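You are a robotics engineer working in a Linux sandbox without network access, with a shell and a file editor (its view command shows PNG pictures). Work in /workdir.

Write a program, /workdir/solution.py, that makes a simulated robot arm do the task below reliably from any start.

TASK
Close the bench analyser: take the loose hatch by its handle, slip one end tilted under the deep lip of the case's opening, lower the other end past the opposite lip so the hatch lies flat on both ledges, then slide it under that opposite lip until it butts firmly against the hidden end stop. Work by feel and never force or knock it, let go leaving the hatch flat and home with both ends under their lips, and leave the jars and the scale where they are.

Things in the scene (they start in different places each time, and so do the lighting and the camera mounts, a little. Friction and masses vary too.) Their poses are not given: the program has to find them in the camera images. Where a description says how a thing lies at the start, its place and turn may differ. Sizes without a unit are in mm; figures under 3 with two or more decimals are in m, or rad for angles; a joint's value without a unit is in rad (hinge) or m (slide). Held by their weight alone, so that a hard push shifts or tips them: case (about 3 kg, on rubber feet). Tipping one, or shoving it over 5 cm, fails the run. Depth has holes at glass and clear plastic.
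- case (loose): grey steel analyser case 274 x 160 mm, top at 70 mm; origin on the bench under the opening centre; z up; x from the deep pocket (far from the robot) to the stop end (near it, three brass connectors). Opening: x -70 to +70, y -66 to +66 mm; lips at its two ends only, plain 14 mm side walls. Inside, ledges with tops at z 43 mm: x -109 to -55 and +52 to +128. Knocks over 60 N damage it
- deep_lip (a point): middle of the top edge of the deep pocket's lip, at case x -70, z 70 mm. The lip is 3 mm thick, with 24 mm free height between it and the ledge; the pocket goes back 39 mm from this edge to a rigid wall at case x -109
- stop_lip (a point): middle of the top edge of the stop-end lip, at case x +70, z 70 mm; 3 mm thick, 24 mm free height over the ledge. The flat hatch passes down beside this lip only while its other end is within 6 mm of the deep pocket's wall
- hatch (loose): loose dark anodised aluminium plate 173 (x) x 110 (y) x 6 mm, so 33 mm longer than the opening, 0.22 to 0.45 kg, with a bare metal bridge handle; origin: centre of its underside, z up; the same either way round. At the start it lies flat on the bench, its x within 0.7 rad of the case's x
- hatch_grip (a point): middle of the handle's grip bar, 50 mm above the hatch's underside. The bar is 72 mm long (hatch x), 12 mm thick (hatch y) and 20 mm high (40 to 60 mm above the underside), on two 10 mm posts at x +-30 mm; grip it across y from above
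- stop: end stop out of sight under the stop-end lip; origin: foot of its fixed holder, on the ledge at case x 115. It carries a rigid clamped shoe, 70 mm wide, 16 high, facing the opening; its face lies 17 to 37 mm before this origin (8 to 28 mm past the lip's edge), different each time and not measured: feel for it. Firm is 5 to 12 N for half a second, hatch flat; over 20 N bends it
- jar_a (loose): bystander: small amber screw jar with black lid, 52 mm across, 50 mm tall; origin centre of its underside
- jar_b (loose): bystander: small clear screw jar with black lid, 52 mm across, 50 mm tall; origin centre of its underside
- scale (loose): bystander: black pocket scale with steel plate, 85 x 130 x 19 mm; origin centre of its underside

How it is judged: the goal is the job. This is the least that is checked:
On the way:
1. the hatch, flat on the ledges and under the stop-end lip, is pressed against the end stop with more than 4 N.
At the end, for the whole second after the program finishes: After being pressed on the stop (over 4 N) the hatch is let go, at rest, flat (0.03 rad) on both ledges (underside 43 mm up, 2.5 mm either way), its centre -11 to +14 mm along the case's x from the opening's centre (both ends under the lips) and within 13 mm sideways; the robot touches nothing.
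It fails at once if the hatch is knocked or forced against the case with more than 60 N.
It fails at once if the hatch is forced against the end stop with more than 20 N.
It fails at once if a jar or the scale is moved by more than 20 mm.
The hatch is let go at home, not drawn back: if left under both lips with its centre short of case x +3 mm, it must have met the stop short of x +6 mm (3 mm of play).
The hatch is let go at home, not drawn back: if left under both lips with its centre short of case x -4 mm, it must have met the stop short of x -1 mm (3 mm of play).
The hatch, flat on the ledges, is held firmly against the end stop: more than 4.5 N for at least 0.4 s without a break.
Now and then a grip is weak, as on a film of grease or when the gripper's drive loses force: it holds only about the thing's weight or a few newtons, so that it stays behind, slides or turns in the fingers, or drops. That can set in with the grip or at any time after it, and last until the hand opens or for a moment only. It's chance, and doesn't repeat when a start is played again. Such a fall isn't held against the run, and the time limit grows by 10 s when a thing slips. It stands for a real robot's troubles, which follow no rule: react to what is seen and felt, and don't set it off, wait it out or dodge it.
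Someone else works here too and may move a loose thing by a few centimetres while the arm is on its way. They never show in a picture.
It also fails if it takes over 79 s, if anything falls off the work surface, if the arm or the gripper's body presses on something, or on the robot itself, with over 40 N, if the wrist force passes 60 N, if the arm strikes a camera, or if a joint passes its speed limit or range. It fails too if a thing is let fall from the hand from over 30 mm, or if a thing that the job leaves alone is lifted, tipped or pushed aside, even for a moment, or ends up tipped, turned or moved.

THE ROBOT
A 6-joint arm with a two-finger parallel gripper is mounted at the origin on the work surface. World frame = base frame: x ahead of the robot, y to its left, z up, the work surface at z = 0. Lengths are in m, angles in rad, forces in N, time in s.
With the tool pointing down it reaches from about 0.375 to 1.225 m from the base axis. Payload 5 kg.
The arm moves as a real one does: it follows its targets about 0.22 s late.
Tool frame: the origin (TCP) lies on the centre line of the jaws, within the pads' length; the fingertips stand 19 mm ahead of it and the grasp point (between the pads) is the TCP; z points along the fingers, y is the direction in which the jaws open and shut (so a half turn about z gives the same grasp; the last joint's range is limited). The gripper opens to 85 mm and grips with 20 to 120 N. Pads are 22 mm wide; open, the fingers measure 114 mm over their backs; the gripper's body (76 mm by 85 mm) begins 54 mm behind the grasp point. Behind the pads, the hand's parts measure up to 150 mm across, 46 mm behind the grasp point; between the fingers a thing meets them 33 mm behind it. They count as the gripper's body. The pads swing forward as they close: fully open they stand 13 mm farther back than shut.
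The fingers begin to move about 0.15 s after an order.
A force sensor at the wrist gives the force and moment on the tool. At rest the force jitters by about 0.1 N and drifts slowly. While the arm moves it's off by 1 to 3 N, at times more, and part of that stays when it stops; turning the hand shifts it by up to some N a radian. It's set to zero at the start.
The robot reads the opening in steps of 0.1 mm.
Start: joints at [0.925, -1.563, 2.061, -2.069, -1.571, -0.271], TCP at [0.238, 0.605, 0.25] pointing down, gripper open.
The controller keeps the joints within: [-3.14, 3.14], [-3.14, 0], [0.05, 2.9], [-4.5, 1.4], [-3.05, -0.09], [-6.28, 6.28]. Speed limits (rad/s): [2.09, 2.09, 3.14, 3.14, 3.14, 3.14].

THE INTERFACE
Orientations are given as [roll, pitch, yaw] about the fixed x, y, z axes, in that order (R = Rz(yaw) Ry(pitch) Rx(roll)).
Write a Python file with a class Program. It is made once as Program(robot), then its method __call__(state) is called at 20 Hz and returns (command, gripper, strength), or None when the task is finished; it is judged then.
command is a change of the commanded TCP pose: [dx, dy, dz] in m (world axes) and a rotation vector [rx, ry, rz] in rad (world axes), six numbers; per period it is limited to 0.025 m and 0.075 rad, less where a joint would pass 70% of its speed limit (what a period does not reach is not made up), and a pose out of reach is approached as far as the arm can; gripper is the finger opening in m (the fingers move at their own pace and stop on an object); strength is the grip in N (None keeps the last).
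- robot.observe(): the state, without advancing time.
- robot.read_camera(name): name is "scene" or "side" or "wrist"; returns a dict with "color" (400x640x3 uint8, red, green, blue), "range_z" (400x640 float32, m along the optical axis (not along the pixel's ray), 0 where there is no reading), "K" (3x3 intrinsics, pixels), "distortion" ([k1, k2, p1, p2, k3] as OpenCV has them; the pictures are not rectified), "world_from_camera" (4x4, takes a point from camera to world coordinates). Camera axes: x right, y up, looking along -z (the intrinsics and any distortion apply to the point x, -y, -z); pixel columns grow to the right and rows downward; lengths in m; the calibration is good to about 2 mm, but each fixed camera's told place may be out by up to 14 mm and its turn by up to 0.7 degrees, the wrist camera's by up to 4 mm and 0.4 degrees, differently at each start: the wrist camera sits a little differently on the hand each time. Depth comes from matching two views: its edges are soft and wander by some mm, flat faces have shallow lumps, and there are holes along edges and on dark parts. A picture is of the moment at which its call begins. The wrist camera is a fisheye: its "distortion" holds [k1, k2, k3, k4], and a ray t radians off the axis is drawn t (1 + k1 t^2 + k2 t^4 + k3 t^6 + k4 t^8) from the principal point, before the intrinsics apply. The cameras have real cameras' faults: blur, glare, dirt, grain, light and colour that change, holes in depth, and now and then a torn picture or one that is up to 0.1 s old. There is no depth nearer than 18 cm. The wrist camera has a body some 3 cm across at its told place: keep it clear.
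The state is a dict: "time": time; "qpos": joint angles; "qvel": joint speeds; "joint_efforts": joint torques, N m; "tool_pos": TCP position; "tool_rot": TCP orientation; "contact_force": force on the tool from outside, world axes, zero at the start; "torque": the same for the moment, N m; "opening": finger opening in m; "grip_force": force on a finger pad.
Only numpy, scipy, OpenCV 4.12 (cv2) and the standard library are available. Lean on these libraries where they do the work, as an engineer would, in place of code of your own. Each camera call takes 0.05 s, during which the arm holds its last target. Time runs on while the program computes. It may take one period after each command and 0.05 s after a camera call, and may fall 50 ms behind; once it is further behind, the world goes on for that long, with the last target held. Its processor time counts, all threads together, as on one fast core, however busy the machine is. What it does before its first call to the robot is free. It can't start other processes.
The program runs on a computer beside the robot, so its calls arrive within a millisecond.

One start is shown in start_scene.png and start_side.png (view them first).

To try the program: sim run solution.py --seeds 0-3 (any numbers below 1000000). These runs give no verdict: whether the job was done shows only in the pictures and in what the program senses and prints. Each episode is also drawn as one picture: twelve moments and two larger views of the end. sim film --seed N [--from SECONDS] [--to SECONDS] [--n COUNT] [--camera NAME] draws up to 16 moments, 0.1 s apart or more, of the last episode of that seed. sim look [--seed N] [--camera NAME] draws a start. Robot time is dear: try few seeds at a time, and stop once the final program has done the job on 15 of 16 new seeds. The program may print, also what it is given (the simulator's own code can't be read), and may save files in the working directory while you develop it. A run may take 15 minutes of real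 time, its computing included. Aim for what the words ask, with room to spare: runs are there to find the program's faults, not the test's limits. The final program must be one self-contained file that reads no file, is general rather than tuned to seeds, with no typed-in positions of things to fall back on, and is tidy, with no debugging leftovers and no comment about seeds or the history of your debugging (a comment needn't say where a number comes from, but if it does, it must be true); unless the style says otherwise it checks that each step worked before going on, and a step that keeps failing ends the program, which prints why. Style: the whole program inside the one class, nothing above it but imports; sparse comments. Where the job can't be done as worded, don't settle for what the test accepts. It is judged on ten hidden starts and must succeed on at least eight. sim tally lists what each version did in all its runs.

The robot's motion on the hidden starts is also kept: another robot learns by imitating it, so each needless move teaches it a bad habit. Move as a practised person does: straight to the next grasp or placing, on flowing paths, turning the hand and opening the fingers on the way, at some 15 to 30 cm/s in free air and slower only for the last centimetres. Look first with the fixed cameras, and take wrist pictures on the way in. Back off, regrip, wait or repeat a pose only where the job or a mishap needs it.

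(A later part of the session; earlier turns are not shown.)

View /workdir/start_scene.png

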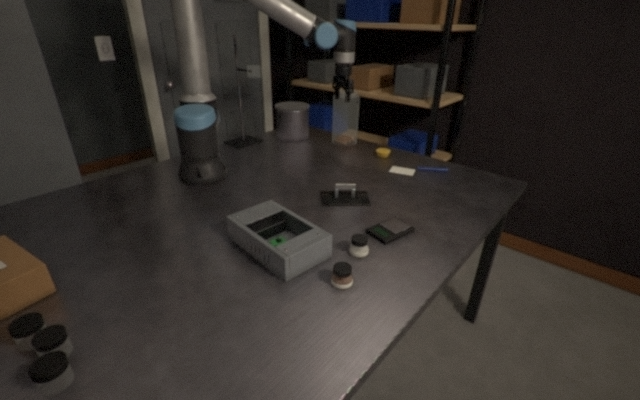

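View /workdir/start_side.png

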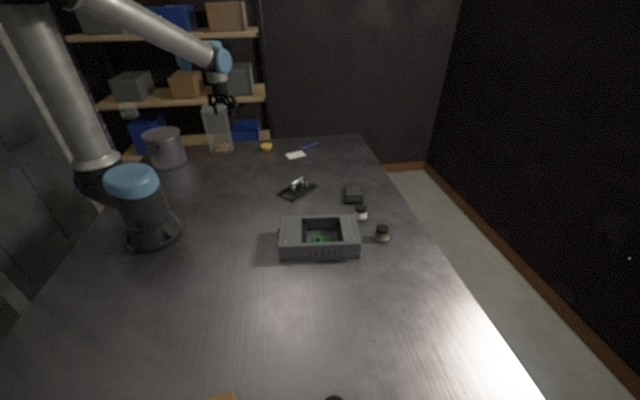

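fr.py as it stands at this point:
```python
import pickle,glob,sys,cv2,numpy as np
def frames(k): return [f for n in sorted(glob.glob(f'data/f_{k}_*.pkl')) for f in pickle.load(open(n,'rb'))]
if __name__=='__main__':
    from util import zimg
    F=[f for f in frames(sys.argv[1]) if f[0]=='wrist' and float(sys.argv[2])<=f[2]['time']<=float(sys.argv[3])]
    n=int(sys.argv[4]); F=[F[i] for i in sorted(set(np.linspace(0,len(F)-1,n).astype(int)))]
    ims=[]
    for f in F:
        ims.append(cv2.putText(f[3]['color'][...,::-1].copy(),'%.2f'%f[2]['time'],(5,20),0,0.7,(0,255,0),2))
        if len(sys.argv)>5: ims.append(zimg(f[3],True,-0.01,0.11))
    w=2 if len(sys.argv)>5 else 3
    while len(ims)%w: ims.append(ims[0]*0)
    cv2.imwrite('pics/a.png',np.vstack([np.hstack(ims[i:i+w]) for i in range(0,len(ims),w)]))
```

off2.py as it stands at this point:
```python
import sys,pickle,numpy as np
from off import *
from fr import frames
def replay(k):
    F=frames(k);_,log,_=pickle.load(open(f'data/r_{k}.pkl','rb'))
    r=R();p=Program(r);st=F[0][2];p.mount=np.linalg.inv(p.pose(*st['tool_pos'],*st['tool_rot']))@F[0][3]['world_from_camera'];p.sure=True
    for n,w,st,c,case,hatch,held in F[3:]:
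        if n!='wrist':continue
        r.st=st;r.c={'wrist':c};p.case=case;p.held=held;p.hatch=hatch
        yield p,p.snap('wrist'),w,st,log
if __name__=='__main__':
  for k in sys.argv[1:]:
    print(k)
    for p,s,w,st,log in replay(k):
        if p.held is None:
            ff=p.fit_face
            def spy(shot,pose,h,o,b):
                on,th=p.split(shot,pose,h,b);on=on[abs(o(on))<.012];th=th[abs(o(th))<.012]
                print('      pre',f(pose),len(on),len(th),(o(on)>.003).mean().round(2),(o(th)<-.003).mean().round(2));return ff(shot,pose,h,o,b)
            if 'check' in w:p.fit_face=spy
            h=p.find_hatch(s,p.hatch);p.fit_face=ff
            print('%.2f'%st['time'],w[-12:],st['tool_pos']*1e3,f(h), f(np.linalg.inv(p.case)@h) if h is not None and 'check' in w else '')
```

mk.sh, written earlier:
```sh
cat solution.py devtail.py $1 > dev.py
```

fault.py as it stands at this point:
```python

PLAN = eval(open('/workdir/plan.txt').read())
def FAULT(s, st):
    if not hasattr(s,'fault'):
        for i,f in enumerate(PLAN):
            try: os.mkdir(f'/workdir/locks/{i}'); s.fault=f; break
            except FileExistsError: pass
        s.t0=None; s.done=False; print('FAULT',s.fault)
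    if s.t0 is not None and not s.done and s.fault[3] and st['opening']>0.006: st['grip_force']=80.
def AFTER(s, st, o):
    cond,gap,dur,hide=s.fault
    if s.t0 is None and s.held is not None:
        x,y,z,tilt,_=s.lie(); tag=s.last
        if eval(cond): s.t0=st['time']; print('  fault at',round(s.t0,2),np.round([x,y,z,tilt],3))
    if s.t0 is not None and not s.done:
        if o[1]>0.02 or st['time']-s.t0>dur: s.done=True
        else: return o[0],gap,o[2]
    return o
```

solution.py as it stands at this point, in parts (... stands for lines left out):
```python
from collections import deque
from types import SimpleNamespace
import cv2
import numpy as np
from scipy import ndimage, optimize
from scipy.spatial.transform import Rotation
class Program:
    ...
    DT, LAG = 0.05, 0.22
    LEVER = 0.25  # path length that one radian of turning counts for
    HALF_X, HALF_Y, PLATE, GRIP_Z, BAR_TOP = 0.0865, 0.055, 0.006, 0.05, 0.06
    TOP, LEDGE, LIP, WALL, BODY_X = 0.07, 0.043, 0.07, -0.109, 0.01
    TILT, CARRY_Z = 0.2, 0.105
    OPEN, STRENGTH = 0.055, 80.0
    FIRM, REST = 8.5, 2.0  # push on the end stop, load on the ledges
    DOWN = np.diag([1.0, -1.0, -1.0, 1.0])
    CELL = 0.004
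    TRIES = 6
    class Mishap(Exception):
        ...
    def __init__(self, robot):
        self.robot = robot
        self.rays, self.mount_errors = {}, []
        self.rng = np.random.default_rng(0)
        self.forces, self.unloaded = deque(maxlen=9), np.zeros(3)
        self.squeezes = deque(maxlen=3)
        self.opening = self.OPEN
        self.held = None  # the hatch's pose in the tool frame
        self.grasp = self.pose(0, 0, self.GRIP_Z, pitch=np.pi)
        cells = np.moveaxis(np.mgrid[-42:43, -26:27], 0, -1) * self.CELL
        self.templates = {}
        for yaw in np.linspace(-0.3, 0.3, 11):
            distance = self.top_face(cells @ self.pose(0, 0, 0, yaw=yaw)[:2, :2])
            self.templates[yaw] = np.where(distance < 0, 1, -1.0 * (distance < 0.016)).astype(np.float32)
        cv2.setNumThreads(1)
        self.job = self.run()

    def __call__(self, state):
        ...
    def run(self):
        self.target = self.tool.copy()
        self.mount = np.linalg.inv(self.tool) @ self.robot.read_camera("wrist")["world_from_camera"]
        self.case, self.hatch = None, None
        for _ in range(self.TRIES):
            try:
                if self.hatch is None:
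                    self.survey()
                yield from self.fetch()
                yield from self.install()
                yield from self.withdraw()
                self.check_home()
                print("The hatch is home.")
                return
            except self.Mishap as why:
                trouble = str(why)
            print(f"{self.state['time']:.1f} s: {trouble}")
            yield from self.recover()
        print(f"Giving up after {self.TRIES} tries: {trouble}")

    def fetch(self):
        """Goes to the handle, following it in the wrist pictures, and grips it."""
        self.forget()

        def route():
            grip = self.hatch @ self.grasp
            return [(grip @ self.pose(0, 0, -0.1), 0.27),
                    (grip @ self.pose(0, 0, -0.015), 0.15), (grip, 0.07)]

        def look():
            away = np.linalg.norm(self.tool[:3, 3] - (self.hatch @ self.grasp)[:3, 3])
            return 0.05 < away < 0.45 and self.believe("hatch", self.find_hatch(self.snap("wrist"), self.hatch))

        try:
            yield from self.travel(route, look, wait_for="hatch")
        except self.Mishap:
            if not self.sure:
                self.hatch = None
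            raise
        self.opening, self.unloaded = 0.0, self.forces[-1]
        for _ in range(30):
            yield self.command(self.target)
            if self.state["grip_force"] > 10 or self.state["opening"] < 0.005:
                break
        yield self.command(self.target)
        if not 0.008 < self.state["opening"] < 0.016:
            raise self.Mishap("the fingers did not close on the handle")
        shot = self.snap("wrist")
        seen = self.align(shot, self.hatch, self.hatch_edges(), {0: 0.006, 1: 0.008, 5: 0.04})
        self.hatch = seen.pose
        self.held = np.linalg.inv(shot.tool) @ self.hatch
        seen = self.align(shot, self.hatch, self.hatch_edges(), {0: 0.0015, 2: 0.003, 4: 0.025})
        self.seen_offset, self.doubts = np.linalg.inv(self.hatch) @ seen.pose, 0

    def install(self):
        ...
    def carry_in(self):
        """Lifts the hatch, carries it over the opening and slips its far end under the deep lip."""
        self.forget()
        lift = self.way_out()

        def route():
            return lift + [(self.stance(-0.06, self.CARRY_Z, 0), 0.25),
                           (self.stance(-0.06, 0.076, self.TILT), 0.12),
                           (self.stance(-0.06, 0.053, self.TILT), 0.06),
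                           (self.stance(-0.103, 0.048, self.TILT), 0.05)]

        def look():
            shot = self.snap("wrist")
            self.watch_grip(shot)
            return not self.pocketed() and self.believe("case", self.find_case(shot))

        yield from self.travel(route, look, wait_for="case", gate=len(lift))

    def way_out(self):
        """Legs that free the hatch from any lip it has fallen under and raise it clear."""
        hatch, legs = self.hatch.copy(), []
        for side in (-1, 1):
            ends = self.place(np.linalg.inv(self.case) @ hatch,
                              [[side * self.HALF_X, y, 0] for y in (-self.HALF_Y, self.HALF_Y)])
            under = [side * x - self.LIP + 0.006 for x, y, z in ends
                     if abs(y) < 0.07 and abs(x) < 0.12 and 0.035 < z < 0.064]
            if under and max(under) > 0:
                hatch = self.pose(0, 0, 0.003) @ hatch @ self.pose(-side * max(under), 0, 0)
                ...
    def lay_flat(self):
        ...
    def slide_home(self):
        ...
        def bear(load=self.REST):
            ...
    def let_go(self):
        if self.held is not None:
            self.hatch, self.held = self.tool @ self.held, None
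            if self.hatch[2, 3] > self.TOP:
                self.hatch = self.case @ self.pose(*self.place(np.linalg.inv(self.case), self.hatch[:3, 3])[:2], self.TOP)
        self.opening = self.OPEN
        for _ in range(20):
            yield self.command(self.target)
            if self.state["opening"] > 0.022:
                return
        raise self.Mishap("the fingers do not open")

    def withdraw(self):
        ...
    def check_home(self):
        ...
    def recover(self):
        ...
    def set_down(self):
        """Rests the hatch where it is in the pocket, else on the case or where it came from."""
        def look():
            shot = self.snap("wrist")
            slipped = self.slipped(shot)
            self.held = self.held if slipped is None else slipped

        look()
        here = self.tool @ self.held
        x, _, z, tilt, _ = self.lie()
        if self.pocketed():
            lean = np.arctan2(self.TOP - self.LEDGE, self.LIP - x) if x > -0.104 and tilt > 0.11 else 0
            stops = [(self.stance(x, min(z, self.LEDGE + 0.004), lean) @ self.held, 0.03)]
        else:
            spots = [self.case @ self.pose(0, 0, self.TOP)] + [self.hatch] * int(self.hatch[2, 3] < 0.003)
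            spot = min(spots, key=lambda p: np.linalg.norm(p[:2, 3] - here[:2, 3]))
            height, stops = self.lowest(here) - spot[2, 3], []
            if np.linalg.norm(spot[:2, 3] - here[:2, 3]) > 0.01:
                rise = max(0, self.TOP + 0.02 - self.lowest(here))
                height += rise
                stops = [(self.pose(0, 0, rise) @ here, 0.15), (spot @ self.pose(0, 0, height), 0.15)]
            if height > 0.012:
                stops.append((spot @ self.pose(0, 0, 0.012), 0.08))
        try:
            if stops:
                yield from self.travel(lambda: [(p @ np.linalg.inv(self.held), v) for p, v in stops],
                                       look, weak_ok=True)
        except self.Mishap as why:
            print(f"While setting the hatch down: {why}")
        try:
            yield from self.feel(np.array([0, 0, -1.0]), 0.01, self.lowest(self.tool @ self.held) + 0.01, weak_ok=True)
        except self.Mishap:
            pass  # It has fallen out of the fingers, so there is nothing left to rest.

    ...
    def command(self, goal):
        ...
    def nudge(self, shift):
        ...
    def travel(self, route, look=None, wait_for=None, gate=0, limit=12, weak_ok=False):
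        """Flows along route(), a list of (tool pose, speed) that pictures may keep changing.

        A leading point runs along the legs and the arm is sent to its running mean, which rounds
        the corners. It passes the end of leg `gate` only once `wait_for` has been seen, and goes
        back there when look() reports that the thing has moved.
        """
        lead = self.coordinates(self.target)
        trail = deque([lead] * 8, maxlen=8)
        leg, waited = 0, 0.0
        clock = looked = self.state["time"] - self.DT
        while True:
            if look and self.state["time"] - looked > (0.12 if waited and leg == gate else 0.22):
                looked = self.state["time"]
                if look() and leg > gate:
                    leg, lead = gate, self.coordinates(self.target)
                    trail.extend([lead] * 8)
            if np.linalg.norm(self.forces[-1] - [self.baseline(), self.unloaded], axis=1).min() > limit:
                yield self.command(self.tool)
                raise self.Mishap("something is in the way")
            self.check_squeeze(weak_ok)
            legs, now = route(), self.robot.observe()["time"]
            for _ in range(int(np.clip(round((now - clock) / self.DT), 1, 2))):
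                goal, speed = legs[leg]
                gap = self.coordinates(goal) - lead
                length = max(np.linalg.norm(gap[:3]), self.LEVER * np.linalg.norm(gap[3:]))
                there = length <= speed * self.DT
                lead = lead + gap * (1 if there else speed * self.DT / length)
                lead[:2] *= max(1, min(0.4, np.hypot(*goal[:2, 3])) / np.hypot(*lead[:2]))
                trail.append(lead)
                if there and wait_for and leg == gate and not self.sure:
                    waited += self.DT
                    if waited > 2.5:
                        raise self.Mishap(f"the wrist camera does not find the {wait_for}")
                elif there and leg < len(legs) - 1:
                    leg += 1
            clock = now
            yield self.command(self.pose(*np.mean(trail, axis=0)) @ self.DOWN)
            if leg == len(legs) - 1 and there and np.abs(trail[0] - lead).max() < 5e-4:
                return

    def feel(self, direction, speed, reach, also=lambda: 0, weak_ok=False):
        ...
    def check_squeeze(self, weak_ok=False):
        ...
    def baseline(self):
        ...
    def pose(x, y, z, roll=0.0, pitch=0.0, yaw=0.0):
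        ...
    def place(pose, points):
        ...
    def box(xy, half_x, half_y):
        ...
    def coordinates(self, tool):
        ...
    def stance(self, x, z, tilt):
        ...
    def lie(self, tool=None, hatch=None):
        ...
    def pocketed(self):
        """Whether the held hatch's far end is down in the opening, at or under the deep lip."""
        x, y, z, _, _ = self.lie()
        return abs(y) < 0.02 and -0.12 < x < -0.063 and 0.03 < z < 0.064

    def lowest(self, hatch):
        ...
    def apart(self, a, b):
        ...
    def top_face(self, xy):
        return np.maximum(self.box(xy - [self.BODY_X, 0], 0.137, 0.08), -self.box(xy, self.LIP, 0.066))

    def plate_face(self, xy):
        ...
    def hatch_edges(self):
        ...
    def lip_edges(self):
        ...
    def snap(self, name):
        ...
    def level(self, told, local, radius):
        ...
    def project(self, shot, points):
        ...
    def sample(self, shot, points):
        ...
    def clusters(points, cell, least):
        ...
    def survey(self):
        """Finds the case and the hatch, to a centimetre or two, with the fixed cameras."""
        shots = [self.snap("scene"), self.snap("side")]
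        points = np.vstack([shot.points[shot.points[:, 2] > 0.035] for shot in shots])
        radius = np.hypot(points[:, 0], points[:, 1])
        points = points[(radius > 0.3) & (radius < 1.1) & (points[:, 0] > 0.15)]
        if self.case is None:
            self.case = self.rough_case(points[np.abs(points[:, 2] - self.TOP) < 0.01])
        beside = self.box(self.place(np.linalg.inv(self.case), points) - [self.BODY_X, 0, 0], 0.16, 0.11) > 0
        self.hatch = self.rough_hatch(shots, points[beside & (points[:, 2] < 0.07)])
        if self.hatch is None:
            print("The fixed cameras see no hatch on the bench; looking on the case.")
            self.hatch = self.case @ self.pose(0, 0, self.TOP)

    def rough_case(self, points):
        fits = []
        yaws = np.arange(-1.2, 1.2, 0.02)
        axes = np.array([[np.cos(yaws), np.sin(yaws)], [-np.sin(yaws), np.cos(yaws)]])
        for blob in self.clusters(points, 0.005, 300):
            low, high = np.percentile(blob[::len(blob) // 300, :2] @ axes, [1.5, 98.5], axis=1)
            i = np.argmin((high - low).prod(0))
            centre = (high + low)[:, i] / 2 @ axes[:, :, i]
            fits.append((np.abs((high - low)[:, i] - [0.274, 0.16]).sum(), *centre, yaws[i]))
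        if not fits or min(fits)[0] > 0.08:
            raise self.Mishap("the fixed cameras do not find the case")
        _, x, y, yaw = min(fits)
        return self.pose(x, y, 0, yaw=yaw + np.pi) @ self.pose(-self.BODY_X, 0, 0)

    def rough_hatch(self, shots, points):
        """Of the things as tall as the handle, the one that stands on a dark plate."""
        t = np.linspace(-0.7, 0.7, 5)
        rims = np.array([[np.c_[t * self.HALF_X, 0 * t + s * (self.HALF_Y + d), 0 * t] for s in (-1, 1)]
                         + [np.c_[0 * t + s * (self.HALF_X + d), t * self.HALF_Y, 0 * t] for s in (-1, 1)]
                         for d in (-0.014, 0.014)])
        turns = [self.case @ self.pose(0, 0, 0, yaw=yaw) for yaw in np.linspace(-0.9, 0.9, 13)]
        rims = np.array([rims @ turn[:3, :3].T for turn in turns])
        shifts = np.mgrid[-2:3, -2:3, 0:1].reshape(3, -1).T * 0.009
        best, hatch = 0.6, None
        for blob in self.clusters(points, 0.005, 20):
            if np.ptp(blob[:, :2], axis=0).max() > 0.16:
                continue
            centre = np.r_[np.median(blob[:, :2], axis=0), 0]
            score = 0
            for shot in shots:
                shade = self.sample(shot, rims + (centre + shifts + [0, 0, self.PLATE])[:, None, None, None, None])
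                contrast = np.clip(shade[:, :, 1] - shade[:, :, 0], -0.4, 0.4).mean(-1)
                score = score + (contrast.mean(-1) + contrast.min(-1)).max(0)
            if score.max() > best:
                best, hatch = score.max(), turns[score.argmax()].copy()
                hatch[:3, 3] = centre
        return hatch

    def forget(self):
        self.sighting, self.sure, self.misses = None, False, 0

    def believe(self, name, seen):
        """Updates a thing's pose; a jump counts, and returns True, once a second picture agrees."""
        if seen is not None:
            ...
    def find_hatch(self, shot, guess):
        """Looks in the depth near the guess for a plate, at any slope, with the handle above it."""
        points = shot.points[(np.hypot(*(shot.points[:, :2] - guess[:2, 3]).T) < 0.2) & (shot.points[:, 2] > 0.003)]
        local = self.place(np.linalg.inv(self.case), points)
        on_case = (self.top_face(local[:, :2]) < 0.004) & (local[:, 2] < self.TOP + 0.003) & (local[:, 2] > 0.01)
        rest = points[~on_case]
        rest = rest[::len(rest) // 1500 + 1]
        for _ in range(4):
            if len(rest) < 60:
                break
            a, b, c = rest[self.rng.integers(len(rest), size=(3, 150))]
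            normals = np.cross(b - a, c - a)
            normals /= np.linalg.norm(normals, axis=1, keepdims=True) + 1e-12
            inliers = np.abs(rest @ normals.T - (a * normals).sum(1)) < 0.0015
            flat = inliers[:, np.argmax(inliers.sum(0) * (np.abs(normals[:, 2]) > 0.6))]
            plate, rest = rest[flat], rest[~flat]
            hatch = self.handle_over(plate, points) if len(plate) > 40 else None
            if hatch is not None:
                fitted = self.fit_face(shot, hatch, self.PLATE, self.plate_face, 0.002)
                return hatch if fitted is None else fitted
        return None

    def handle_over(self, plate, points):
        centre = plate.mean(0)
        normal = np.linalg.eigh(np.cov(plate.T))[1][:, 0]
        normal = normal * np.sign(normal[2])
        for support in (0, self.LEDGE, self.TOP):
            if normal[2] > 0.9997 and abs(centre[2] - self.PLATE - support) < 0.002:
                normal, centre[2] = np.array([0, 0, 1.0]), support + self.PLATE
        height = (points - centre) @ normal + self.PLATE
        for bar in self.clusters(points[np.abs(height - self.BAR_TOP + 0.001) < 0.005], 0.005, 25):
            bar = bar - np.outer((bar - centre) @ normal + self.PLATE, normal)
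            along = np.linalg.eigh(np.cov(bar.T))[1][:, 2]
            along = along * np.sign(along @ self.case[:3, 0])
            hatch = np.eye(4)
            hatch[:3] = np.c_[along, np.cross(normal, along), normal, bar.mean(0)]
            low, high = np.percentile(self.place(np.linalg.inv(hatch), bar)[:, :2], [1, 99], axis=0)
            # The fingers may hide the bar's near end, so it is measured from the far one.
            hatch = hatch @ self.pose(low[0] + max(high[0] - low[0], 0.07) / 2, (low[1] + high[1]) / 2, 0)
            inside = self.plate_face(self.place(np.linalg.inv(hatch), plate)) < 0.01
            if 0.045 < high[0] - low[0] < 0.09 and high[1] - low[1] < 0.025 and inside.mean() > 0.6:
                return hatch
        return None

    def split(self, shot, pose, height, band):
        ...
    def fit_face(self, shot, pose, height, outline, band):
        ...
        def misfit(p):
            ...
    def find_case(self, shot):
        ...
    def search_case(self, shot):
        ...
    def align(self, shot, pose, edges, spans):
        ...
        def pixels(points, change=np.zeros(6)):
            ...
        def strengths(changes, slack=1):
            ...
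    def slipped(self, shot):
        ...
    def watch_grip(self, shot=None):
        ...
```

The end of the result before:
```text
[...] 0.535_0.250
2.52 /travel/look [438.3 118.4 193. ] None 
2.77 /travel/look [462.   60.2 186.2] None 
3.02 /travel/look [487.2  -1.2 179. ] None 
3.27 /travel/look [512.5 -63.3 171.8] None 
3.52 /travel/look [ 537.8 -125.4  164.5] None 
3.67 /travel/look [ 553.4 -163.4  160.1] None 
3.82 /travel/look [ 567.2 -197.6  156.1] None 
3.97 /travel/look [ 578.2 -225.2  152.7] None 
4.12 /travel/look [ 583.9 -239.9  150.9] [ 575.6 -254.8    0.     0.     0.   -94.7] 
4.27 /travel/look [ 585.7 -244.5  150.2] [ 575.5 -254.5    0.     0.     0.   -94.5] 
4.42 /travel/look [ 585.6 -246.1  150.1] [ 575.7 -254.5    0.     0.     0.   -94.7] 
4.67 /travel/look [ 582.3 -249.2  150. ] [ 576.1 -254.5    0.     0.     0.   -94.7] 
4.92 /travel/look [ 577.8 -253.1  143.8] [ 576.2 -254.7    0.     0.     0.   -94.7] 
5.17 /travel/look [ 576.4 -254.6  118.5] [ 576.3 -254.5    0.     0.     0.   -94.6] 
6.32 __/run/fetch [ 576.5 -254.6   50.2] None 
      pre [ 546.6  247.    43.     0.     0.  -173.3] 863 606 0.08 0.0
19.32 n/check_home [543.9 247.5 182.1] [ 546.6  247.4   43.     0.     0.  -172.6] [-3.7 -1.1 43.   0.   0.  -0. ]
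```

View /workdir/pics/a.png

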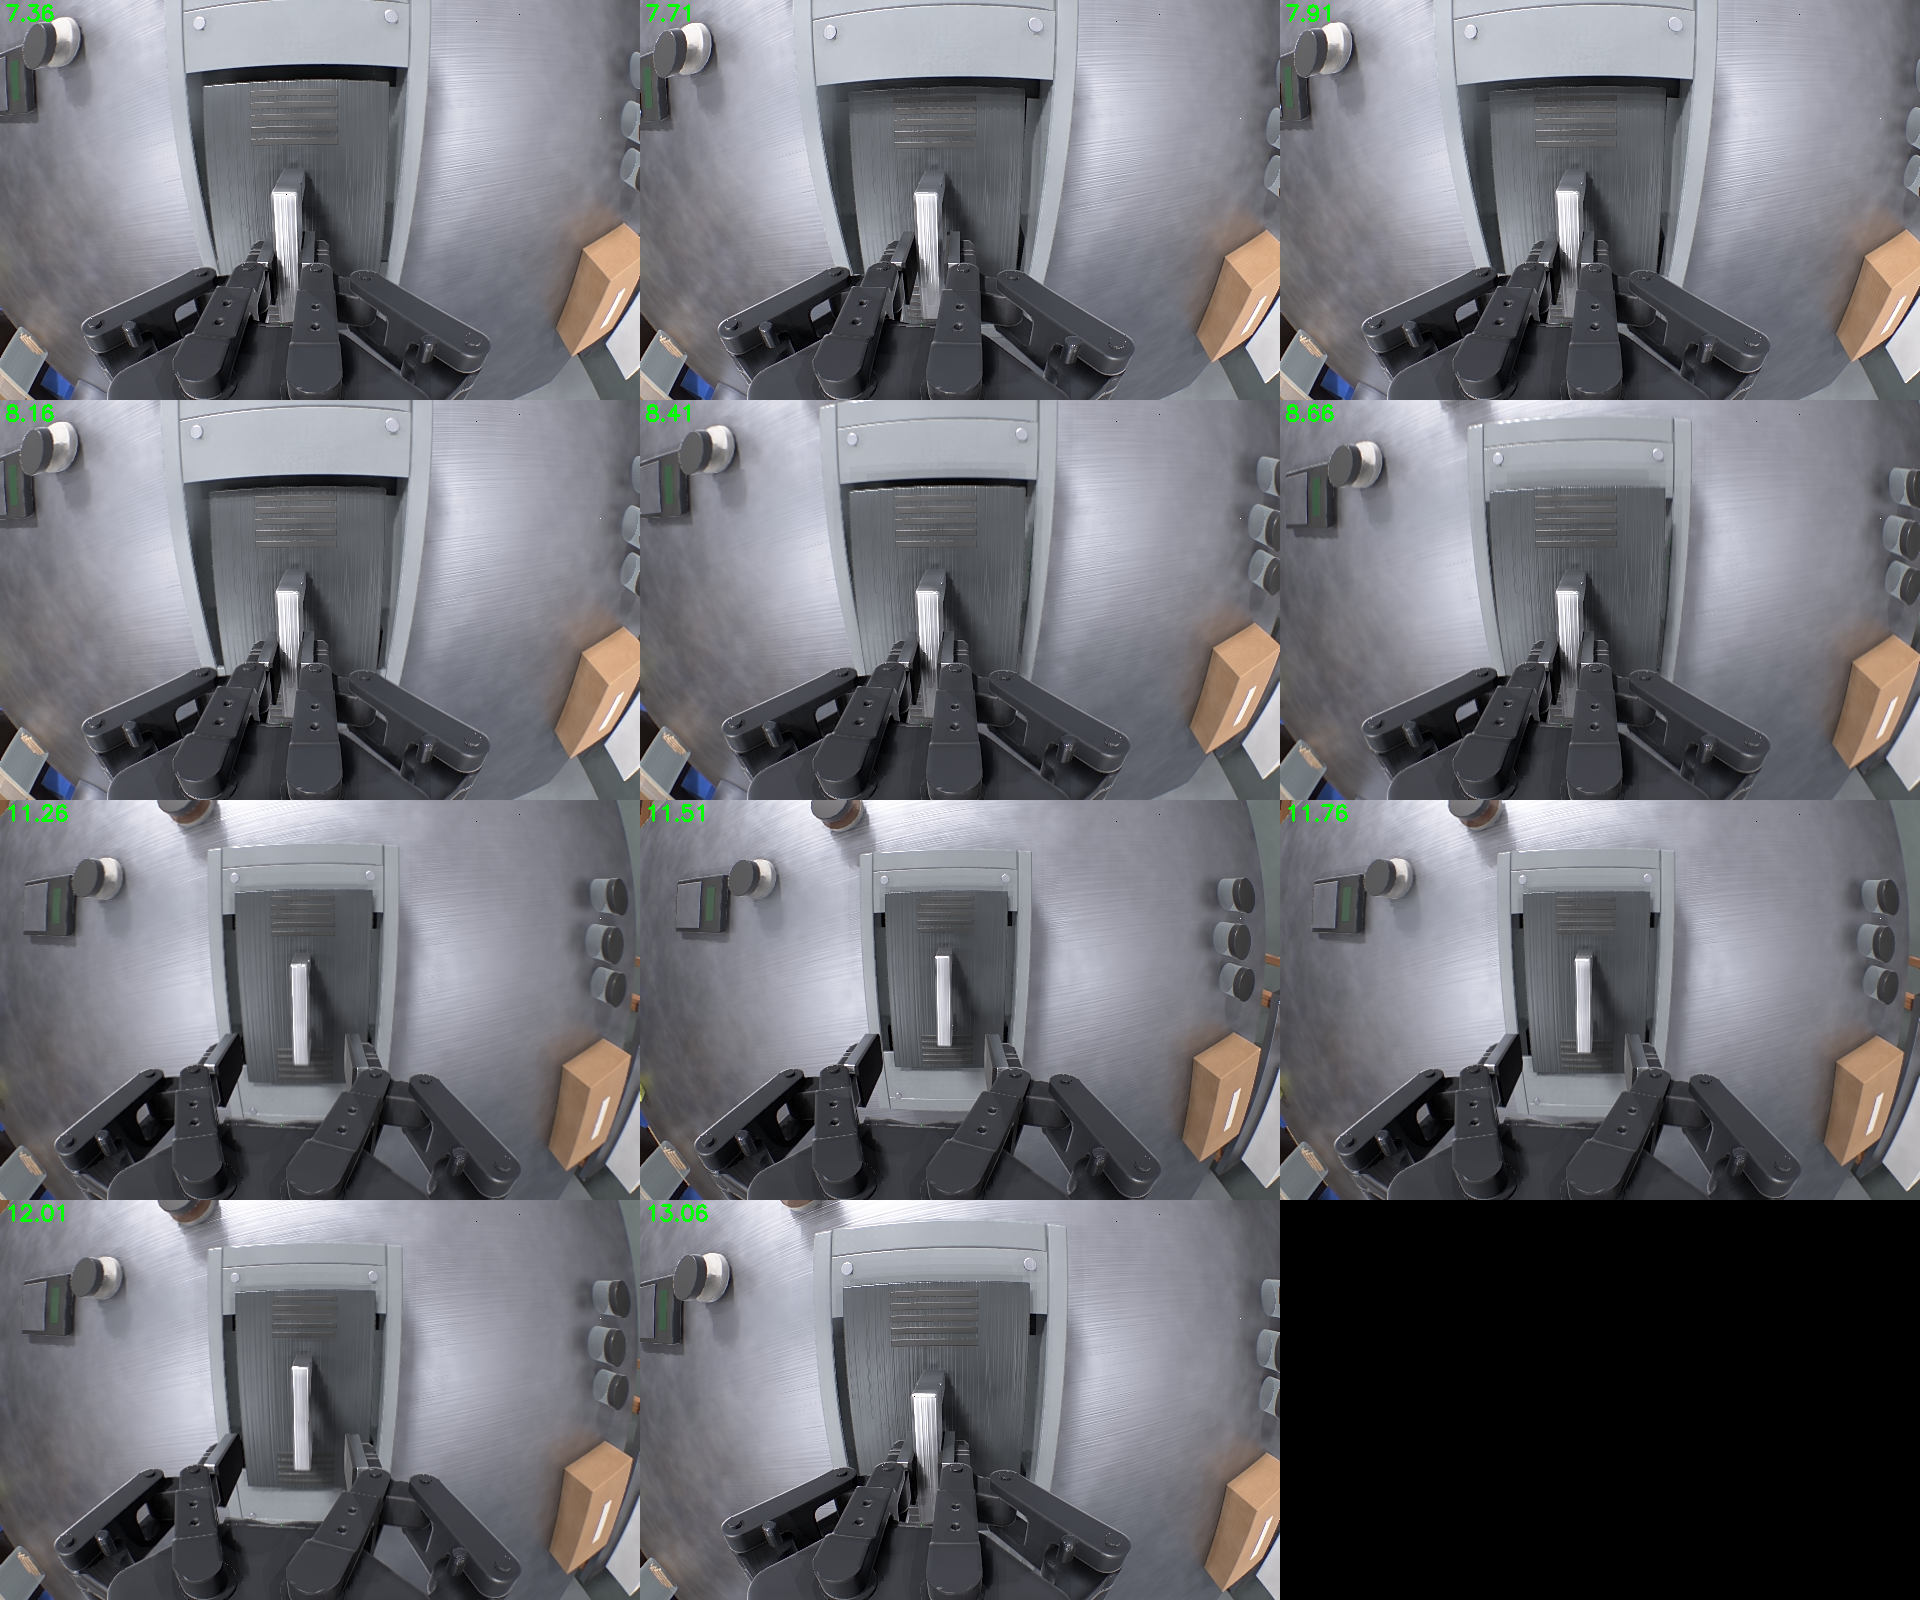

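```bash
cd /workdir; rm -f data/f_* data/r_*; python3 - <<'E'
s=open('solution.py').read()
def rep(a,b):
    global s
    assert s.count(a)==1,(a,s.count(a)); s=s.replace(a,b)
rep("for yaw in np.linspace(-0.9, 0.9, 13)]","for yaw in np.linspace(-1.5, 1.5, 21)]")
rep("self.handle_over(plate, points) if","self.handle_over(plate, points, guess[:3, 0]) if")
rep("def handle_over(self, plate, points):","def handle_over(self, plate, points, heading):")
rep("np.sign(along @ self.case[:3, 0])","np.sign(along @ heading)")
rep('''            if self.hatch[2, 3] > self.TOP:
                self.hatch = self.case @ self.pose(*self.place(np.linalg.inv(self.case), self.hatch[:3, 3])[:2], self.TOP)
''','''            self.hatch[2, 3] = min(self.hatch[2, 3], self.TOP)
''')
rep("-0.12 < x < -0.063","-0.12 < x < -0.058")
rep("np.array([0, 0, -1.0]), 0.01,","np.array([0, 0, -1.0]), 0.007,")
rep('''            if height > 0.012:
                stops.append((spot @ self.pose(0, 0, 0.012), 0.08))''','''            if height > 0.008:
                stops.append((spot @ self.pose(0, 0, 0.008), 0.07))''')
open('solution.py','w').write(s)
s=open('fault.py').read()
rep("    if s.t0 is not None and not s.done and s.fault[3]","    s.true_force=st['grip_force']\n    if s.t0 is not None and not s.done and s.fault[3]")
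rep("        else: return o[0],gap,o[2]","""        elif gap=='case':
            s.case=s.case@s.pose(*hide[:2],0,yaw=hide[2]); s.sighting=s.case; s.done=True
        elif gap>1:
            s.gap=getattr(s,'gap',0.0119)
            if st['time']-s.t0>0.25 and s.true_force>gap: s.gap+=(4e-5 if s.true_force>gap+10 else 1e-5)
            s.tf=getattr(s,'tf',[])+[round(s.true_force)]
            if len(s.tf)%30==0: print('   ',s.gap,s.tf[-30::3])
            return o[0],s.gap,o[2]
        else: return o[0],gap,o[2]""")
open('fault.py','w').write(s)
E
cat > plan.txt <<'E'
[("z>0.09 and abs(y)<0.165",0.03,0.4,0),("z>0.09 and abs(y)<0.07",'case',9,(0.02,0.02,0.1)),("'lay_flat/feel' in tag",7,99,1),("z>0.09",7,99,1)]
E
rm -rf locks; mkdir locks; sh mk.sh fault.py; sim run dev.py --seeds 12-15
```

```text
seed 12: ran (21.01 s, 0.21 s of it while the program computed)
  peaks (forces smoothed over 0.04 s; joint_speed as a share of its limit): {'wrist_N': 8.93, 'joint_speed': 0.28}
  printed:
    FAULT ('z>0.09', 7, 99, 1)
      [2.28] hatch jumped
      fault at 6.08 [-0.175  0.415  0.098  0.   ]
        0.0119 [80, 80, 5, 5, 5, 5, 5, 5, 5, 5]
        0.0119 [5, 5, 5, 5, 5, 5, 5, 5, 5, 5]
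        0.0119 [5, 5, 5, 5, 5, 5, 5, 5, 5, 4]
        0.0119 [4, 4, 4, 4, 4, 4, 4, 4, 5, 5]
        0.0119 [5, 5, 5, 5, 5, 5, 5, 5, 5, 5]
        0.0119 [5, 5, 5, 5, 5, 5, 5, 5, 5, 5]
        0.0119 [5, 5, 5, 5, 5, 5, 5, 5, 5, 5]
    The hatch is home.
    0.0:fetch/travel 4.5:fetch 5.0:carry_in/travel 9.3:lay_flat/feel 10.8:lay_flat 10.8:lay_flat/travel 12.1:slide_home/feel 12.9:slide_home 13.3:slide_home/feel 16.8:slide_home 18.3:withdraw/let_go 18.6:withdraw/travel 19.5:
    log 0.530_0.252 home centre 9.1
seed 13: ran (20.16 s, 0.21 s of it while the program computed)
  peaks (forces smoothed over 0.04 s; joint_speed as a share of its limit): {'wrist_N': 9.32, 'joint_speed': 0.29}; upsets: ['hatch was moved 32 mm at 2.6 s']
  printed:
    FAULT ("'lay_flat/feel' in tag", 7, 99, 1)
      [1.77] hatch jumped
      [3.02] hatch jumped
      fault at 9.47 [-0.1    0.     0.048  0.2  ]
        0.0119 [80, 80, 5, 5, 5, 5, 5, 5, 5, 5]
        0.0119 [5, 5, 5, 5, 5, 5, 5, 5, 5, 5]
        0.0119 [5, 5, 6, 5, 5, 5, 5, 5, 5, 5]
        0.0119 [5, 5, 5, 5, 5, 5, 5, 5, 5, 5]
        0.0119 [5, 5, 5, 5, 5, 5, 5, 5, 5, 5]
    The hatch is home.
    0.0:fetch/travel 4.4:fetch 4.9:carry_in/travel 9.5:lay_flat/feel 10.8:lay_flat 10.9:lay_flat/travel 12.2:slide_home/feel 13.0:slide_home 13.4:slide_home/feel 16.0:slide_home 17.5:withdraw/let_go 17.7:withdraw/travel 18.7:
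    log 0.498_0.338 home centre 2.9
seed 14: ran (38.23 s, 0.18 s of it while the program computed)
  peaks (forces smoothed over 0.04 s; joint_speed as a share of its limit): {'wrist_N': 8.84, 'joint_speed': 0.45}
  printed:
    FAULT ('z>0.09 and abs(y)<0.165', 0.03, 0.4, 0)
      fault at 7.69 [0.023 0.151 0.105 0.   ]
    8.0 s: the grip has gone weak
    While setting the hatch down: the hatch has left the fingers
    11.5 s: the wrist camera does not find the hatch
    The fixed cameras see no hatch on the bench; looking on the case.
    14.4 s: the wrist camera does not find the hatch
    The fixed cameras see no hatch on the bench; looking on the case.
    17.2 s: the wrist camera does not find the hatch
    21.2 s: the wrist camera does not find the hatch
    The fixed cameras see no hatch on the bench; looking on the case.
      [22.39] hatch jumped
    The hatch is home.
    0.0:fetch/travel 4.8:fetch 5.4:carry_in/travel 8.0:recover 8.2:recover/set_down/travel 8.5:recover/let_go 8.8:fetch/travel 11.5:recover 11.7:recover/let_go 11.7:fetch/travel 14.4:recover 14.6:recover/let_go 14.6:fetch/travel 17.2:recover 17.4:recover/let_go 17.4:fetch/travel 21.2:recover 21.4:recover/let_go 21.4:fetch/travel 24.1:fetch 24.6:carry_in/travel 27.3:lay_flat/feel 28.7:lay_flat 28.7:lay_flat/travel 30.0:slide_home/feel 30.9:slide_home 31.3:slide_home/feel 34.4:slide_home 35.6:withdraw/let_go 35.8:withdraw/travel 36.8:
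    log 0.611_0.167 home centre 6.2
seed 15: ran (18.31 s, 0.21 s of it while the program computed)
  peaks (forces smoothed over 0.04 s; joint_speed as a share of its limit): {'wrist_N': 9.23, 'joint_speed': 0.29}
  printed:
    FAULT ('z>0.09 and abs(y)<0.07', 'case', 9, (0.02, 0.02, 0.1))
      [1.02] hatch jumped
      [5.38] case jumped
      fault at 6.58 [-0.054 -0.062  0.105  0.001]
      [6.88] case jumped
    The hatch is home.
    0.0:fetch/travel 3.4:fetch 3.9:carry_in/travel 9.1:lay_flat/feel 10.5:lay_flat 10.6:lay_flat/travel 11.9:slide_home/feel 12.7:slide_home 13.1:slide_home/feel 14.3:slide_home 15.6:withdraw/let_go 15.9:withdraw/travel 16.8:
    log 0.543_-0.243 home centre -6.7
seed 12 drawn, picture: /workdir/pics/film_25_12.png
seed 13 drawn, picture: /workdir/pics/film_25_13.png
seed 14 drawn, picture: /workdir/pics/film_25_14.png
seed 15 drawn, picture: /workdir/pics/film_25_15.png
4 run
```

```bash
cd /workdir; python3 fr.py 0.611_0.167 9.5 22.5 4 d; python3 off2.py 0.611_0.167 | awk 'NR>12 && (NR%4==0 || !/None/)'
```

View /workdir/pics/a.png

```text
10.09 /travel/look [576.9 123.3 219.9] None 
10.69 /travel/look [577.  123.2 220. ] None 
11.29 /travel/look [576.9 123.3 220. ] None 
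12.24 /travel/look [591.6 137.9 220.1] None 
12.84 /travel/look [614.6 161.3 220. ] None 
13.44 /travel/look [614.7 161.5 220. ] None 
14.04 /travel/look [614.7 161.5 220. ] None 
14.94 /travel/look [614.7 161.5 220. ] None 
15.54 /travel/look [614.7 161.5 220. ] None 
16.14 /travel/look [614.7 161.5 220. ] None 
16.74 /travel/look [614.7 161.5 220. ] None 
17.64 /travel/look [614.8 161.3 219.9] None 
18.64 /travel/look [686.3  47.9 179. ] None 
19.24 /travel/look [733.  -27.2 151.7] None 
19.84 /travel/look [736.  -32.1 150. ] None 
20.44 /travel/look [736.1 -32.2 150. ] None 
21.04 /travel/look [736.  -32.1 150. ] None 
22.14 /travel/look [712.4   5.8 163.6] None 
22.39 /travel/look [689.2  43.3 177.3] [ 560.9   82.4   70.     0.     0.  -177.8] 
23.14 /travel/look [588.5  89.4 212.4] [ 557.    83.3   70.     0.     0.  -178.3] 
23.39 /travel/look [565.5  83.6 200. ] [ 556.8   83.1   70.     0.     0.  -178. ] 
24.64 __/run/fetch [557.   83.1 120.2] [ 573.   212.5    0.     0.     0.  -167.8] 
      pre [ 610.4  161.5   43.     0.     0.  -170.4] 919 623 0.07 0.0
36.79 n/check_home [606.8 162.5 181.7] [ 610.4  161.8   43.     0.     0.  -169.8] [ 4.7  0.4 43.   0.   0.   0.2]
```

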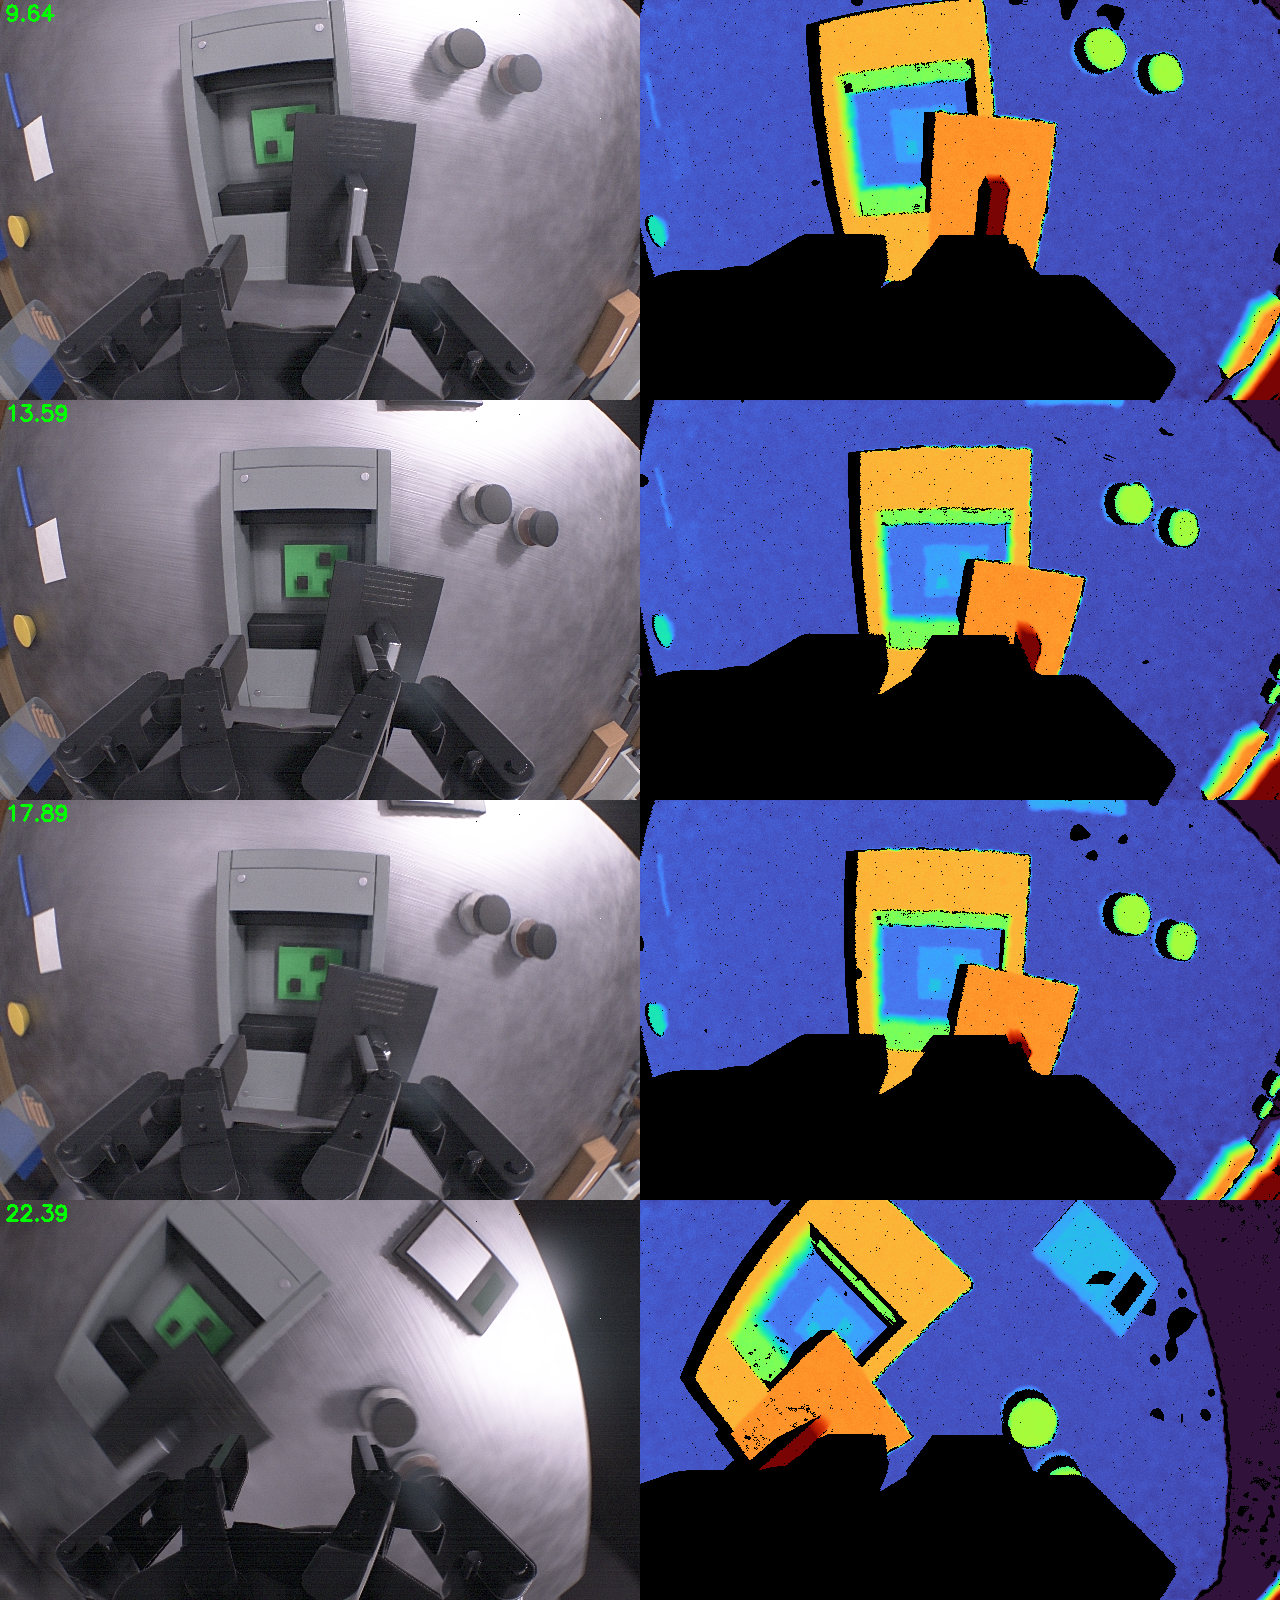

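```bash
cd /workdir; python3 - <<'E'
s=open('solution.py').read()
def rep(a,b):
    global s
    assert s.count(a)==1,(a,s.count(a)); s=s.replace(a,b)
def between(a,b,new):
    global s
    i=s.index(a); j=s.index(b,i); s=s[:i]+new+s[j:]
between("        self.forget()\n\n        def route():\n            grip","        self.opening, self.unloaded",'''        self.forget()
        blind = 0

        def route():
            grip = self.hatch @ self.grasp
            # Drawing back brings a handle out from behind the fingers in the picture.
            hover = self.pose(-0.07, 0, -0.14) if blind >= 3 and not self.sure else self.pose(0, 0, -0.1)
            return [(grip @ hover, 0.27), (grip @ self.pose(0, 0, -0.015), 0.15), (grip, 0.07)]

        def look():
            nonlocal blind
            away = np.linalg.norm(self.tool[:3, 3] - (self.hatch @ self.grasp)[:3, 3])
            if not 0.05 < away < 0.45:
                return False
            seen = self.find_hatch(self.snap("wrist"), self.hatch)
            blind = blind + (0.09 < away < 0.105) if seen is None else 0
            return self.believe("hatch", seen)

        try:
            yield from self.travel(route, look, wait_for="hatch")
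        except self.Mishap:
            if not self.sure:
                self.searched.append(self.hatch[:2, 3])
                self.hatch = None
            raise
        self.handled = True
''')
rep("        self.held = None  # the","        self.case = self.hatch = None\n        self.handled, self.searched = False, []\n        self.held = None  # the")
rep("        self.case, self.hatch = None, None\n","")
between("        self.hatch = self.rough_hatch(","    def rough_case",'''        places = self.rough_hatches(shots, points[beside & (points[:, 2] < 0.07)])
        if self.handled:
            places.append((0.8, self.case @ self.pose(0, 0, self.TOP)))
        scores = [score - 0.6 * sum(np.linalg.norm(pose[:2, 3] - xy) < 0.04 for xy in self.searched)
                  for score, pose in places]
        if max(scores, default=0) < 0.4:
            raise self.Mishap("the fixed cameras do not find the hatch")
        self.hatch = places[np.argmax(scores)][1]

''')
rep('''    def rough_hatch(self, shots, points):
        """Of the things as tall as the handle, the one that stands on a dark plate."""''','''    def rough_hatches(self, shots, points):
        """Things as tall as the handle, each scored by how well it stands on a dark plate."""''')
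rep("        best, hatch = 0.6, None\n","        places = []\n")
between("            if score.max() > best:","    def forget",'''            hatch = turns[score.argmax()].copy()
            hatch[:3, 3] = centre
            places.append((score.max(), hatch))
        return places

''')
between("        on_case = (self.top_face","        for _ in range(4):",'''        walls = (self.top_face(local) < 0.004) & (local[:, 2] < self.TOP + 0.003)
        floor = (self.box(local, self.LIP, 0.066) < 0) & (local[:, 2] < 0.025)
        points = points[~(walls | floor)]
        rest = points[::len(points) // 1500 + 1]
''')
rep("self.box(xy - [self.BODY_X, 0], 0.137","self.box(xy[..., :2] - [self.BODY_X, 0], 0.137")
rep("0.045 < high[0]","0.035 < high[0]")
rep('''                return hatch if fitted is None else fitted
''','''                # In the case the lips hide much of the outline, and the handle alone has to do.
                return hatch if fitted is None and hatch[2, 3] > 0.03 else fitted
''')
rep("if waited > 2.5:","if waited > 3:")
open('solution.py','w').write(s)
E
python3 off2.py 0.611_0.167 | awk 'NR<8|| (NR>12 && NR<20) ||  !/None/' | head -40; rm -f data/f_* data/r_*
cat > plan.txt <<'E'
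[("z>0.09 and abs(y)<0.20",0.03,0.4,0),("z>0.09 and abs(y)<0.10",0.03,0.4,0),("'lay_flat/feel' in tag",2.2,99,1),("z>0.09",2.2,99,1)]
E
rm -rf locks; mkdir locks; sh mk.sh fault.py; sim run dev.py --seeds 16-19
```

```text
0.611_0.167
2.54 /travel/look [381.8 115.6 192.5] [ 411.1 -279.2    0.     0.     0.   129.8] 
2.79 /travel/look [395.1  55.1 185.8] [ 410.8 -279.8    0.     0.     0.   129.7] 
3.04 /travel/look [401.4 -10.8 178.8] [ 411.5 -279.1    0.     0.     0.   129.6] 
3.29 /travel/look [404.4 -77.7 171.7] [ 411.9 -279.     0.     0.     0.   130.2] 
3.54 /travel/look [ 407.1 -144.6  164.6] [ 412.  -278.9    0.     0.     0.   129.7] 
3.79 /travel/look [ 409.8 -211.2  157.3] [ 412.4 -278.5    0.     0.     0.   129.4] 
4.04 /travel/look [ 411.9 -262.3  142.4] [ 412.5 -278.5    0.     0.     0.   129.7] 
4.29 /travel/look [ 412.4 -277.5  111.7] [ 412.3 -277.6    0.     0.     0.   129.6] 
9.64 /travel/look [577.7 124.  216. ] [ 556.7   83.9   70.     0.     0.  -178.6] 
9.79 /travel/look [577.2 123.4 219.1] [ 556.5   84.    70.     0.     0.  -178.3] 
9.94 /travel/look [577.  123.3 219.8] [ 556.7   83.8   70.     0.     0.  -178.8] 
10.09 /travel/look [576.9 123.3 219.9] [ 556.9   83.6   70.     0.     0.  -178.6] 
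10.24 /travel/look [576.9 123.3 220. ] [ 556.8   83.7   70.     0.     0.  -178.2] 
10.39 /travel/look [576.9 123.2 219.9] [ 556.7   83.8   70.     0.     0.  -178.3] 
10.54 /travel/look [576.9 123.3 220. ] [ 557.    83.8   70.     0.     0.  -178.8] 
10.69 /travel/look [577.  123.2 220. ] [ 556.8   83.5   70.     0.     0.  -178.5] 
10.84 /travel/look [576.9 123.3 220. ] [ 556.6   83.9   70.     0.     0.  -178.3] 
10.99 /travel/look [576.9 123.3 220. ] [ 556.5   83.8   70.     0.     0.  -178.6] 
11.14 /travel/look [576.9 123.2 220. ] [ 556.5   83.7   70.     0.     0.  -178.2] 
11.29 /travel/look [576.9 123.3 220. ] [ 556.6   83.4   70.     0.     0.  -178.4] 
11.44 /travel/look [576.9 123.3 220. ] [ 556.6   83.8   70.     0.     0.  -178.4] 
11.94 /travel/look [577.  123.4 220. ] [ 556.4   83.5   70.     0.     0.  -178.2] 
12.09 /travel/look [581.1 127.4 220. ] [ 556.7   84.2   70.     0.     0.  -178.6] 
22.39 /travel/look [689.2  43.3 177.3] [ 560.9   82.4   70.     0.     0.  -177.8] 
23.14 /travel/look [588.5  89.4 212.4] [ 557.    83.3   70.     0.     0.  -178.3] 
23.39 /travel/look [565.5  83.6 200. ] [ 556.8   83.1   70.     0.     0.  -178. ] 
      pre [ 610.4  161.5   43.     0.     0.  -170.4] 919 623 0.07 0.0
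36.79 n/check_home [606.8 162.5 181.7] [ 610.4  161.8   43.     0.     0.  -169.8] [ 4.7  0.4 43.   0.   0.   0.2]
seed 16: ran (26.13 s, 0.08 s of it while the program computed)
  peaks (forces smoothed over 0.04 s; joint_speed as a share of its limit): {'wrist_N': 9.87, 'joint_speed': 0.43}; upsets: ['hatch was moved 20 mm at 3.3 s']
  printed:
    FAULT ('z>0.09 and abs(y)<0.20', 0.03, 0.4, 0)
      [4.13] hatch jumped
      fault at 8.03 [-0.079  0.199  0.105  0.   ]
      [8.18] case jumped
    8.4 s: the grip has gone weak
    While setting the hatch down: the hatch has left the fingers
      [9.68] hatch jumped
    The hatch is home.
    0.0:fetch/travel 5.4:fetch 6.0:carry_in/travel 8.4:recover 8.5:recover/set_down/travel 8.8:recover/let_go 9.2:fetch/travel 11.2:fetch 11.7:carry_in/travel 15.2:lay_flat/feel 16.5:lay_flat 16.6:lay_flat/travel 17.9:slide_home/feel 18.6:slide_home 19.0:slide_home/feel 22.2:slide_home 23.6:withdraw/let_go 23.8:withdraw/travel 24.8:
    log 0.522_0.232 home centre 6.9
seed 17: ran (9.91 s, 0.06 s of it while the program computed)
  peaks (forces smoothed over 0.04 s; joint_speed as a share of its limit): {'wrist_N': 26.04, 'joint_speed': 0.26}
  printed:
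    FAULT ('z>0.09 and abs(y)<0.10', 0.03, 0.4, 0)
      [1.01] hatch jumped
      fault at 6.06 [-0.054 -0.088  0.105  0.   ]
    6.4 s: the grip has gone weak
    While setting the hatch down: the hatch has left the fingers
    7.2 s: something is in the way
    7.4 s: the fixed cameras do not find the hatch
    7.7 s: the fixed cameras do not find the hatch
    8.0 s: the fixed cameras do not find the hatch
    8.3 s: the fixed cameras do not find the hatch
    Giving up after 6 tries: the fixed cameras do not find the hatch
    0.0:fetch/travel 3.4:fetch 4.0:carry_in/travel 6.4:recover 6.5:recover/set_down/travel 6.8:recover/let_go 7.2:fetch/travel 7.2:recover 7.4:recover/let_go 7.4:recover 7.7:recover/let_go 7.7:recover 8.0:recover/let_go 8.0:recover 8.3:recover/let_go 8.3:recover 8.6:recover/let_go 8.6:
    log 0.568_-0.166 home centre nan
seed 18: ran (34.3 s, 0.1 s of it while the program computed)
  peaks (forces smoothed over 0.04 s; joint_speed as a share of its limit): {'wrist_N': 22.83, 'joint_speed': 0.29}; upsets: ['hatch was moved 35 mm at 3.5 s']
  printed:
    FAULT ("'lay_flat/feel' in tag", 2.2, 99, 1)
      [2.50] hatch jumped
      [4.00] hatch jumped
    6.3 s: the grip has gone weak
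      fault at 14.05 [-0.1    0.     0.048  0.2  ]
        0.011989999999999997 [81, 81, 5, 5, 3, 2, 1, 1, 1, 1]
    16.6 s: the pocket's wall was not felt
        0.011989999999999997 [1, 1, 1, 1, 1, 1, 1, 1, 1, 1]
        0.011989999999999997 [1, 1, 1, 1, 1, 1, 1, 1, 1, 1]
        0.011989999999999997 [1, 1, 1, 1, 1, 1, 1, 1, 1, 1]
        0.011989999999999997 [1, 1, 1, 1, 1, 1, 1, 1, 1, 1]
      [24.35] hatch jumped
      [24.85] hatch jumped
    The hatch is home.
    0.0:fetch/travel 5.4:fetch 6.0:carry_in/travel 6.3:recover 6.5:recover/set_down/feel 6.5:recover/let_go 6.8:fetch/travel 8.7:fetch 9.2:carry_in/travel 14.1:lay_flat/feel 16.6:recover 16.8:recover/set_down/travel 18.9:recover/set_down/feel 23.2:recover/let_go 23.5:fetch/travel 26.2:fetch 26.8:travel 27.3:slide_home/feel 28.1:slide_home 28.6:slide_home/feel 30.4:slide_home 31.7:withdraw/let_go 31.9:withdraw/travel 32.9:
    log 0.556_0.231 home centre -2.9
seed 19: ran (31.62 s, 0.07 s of it while the program computed)
  peaks (forces smoothed over 0.04 s; joint_speed as a share of its limit): {'wrist_N': 8.52, 'joint_speed': 0.29}
  printed:
    FAULT ('z>0.09', 2.2, 99, 1)
      [2.27] hatch jumped
      fault at 6.12 [-0.119  0.313  0.098 -0.   ]
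        0.011979999999999998 [80, 80, 5, 4, 2, 1, 0, 0, 0, 0]
        0.011979999999999998 [0, 0, 0, 0, 0, 0, 0, 0, 0, 0]
        0.011979999999999998 [0, 0, 0, 0, 0, 0, 0, 0, 0, 0]
    11.8 s: the pocket's wall was not felt
        0.011979999999999998 [0, 0, 0, 0, 0, 0, 0, 0, 0, 0]
        0.011979999999999998 [0, 0, 0, 0, 0, 0, 0, 0, 0, 0]
      [16.52] hatch jumped
    The hatch is home.
    0.0:fetch/travel 4.5:fetch 5.1:carry_in/travel 9.2:lay_flat/feel 11.8:recover 12.0:recover/set_down/travel 14.0:recover/set_down/feel 15.6:recover/let_go 15.8:fetch/travel 18.4:fetch 19.0:carry_in/travel 22.4:lay_flat/feel 23.8:lay_flat 23.8:lay_flat/travel 25.1:slide_home/feel 25.9:slide_home 26.3:slide_home/feel 27.6:slide_home 29.1:withdraw/let_go 29.3:withdraw/travel 30.3:
    log 0.599_0.180 home centre -5.8
seed 16 drawn, picture: /workdir/pics/film_29_16.png
seed 17 drawn, picture: /workdir/pics/film_29_17.png
seed 18 drawn, picture: /workdir/pics/film_29_18.png
seed 19 drawn, picture: /workdir/pics/film_29_19.png
4 run
```

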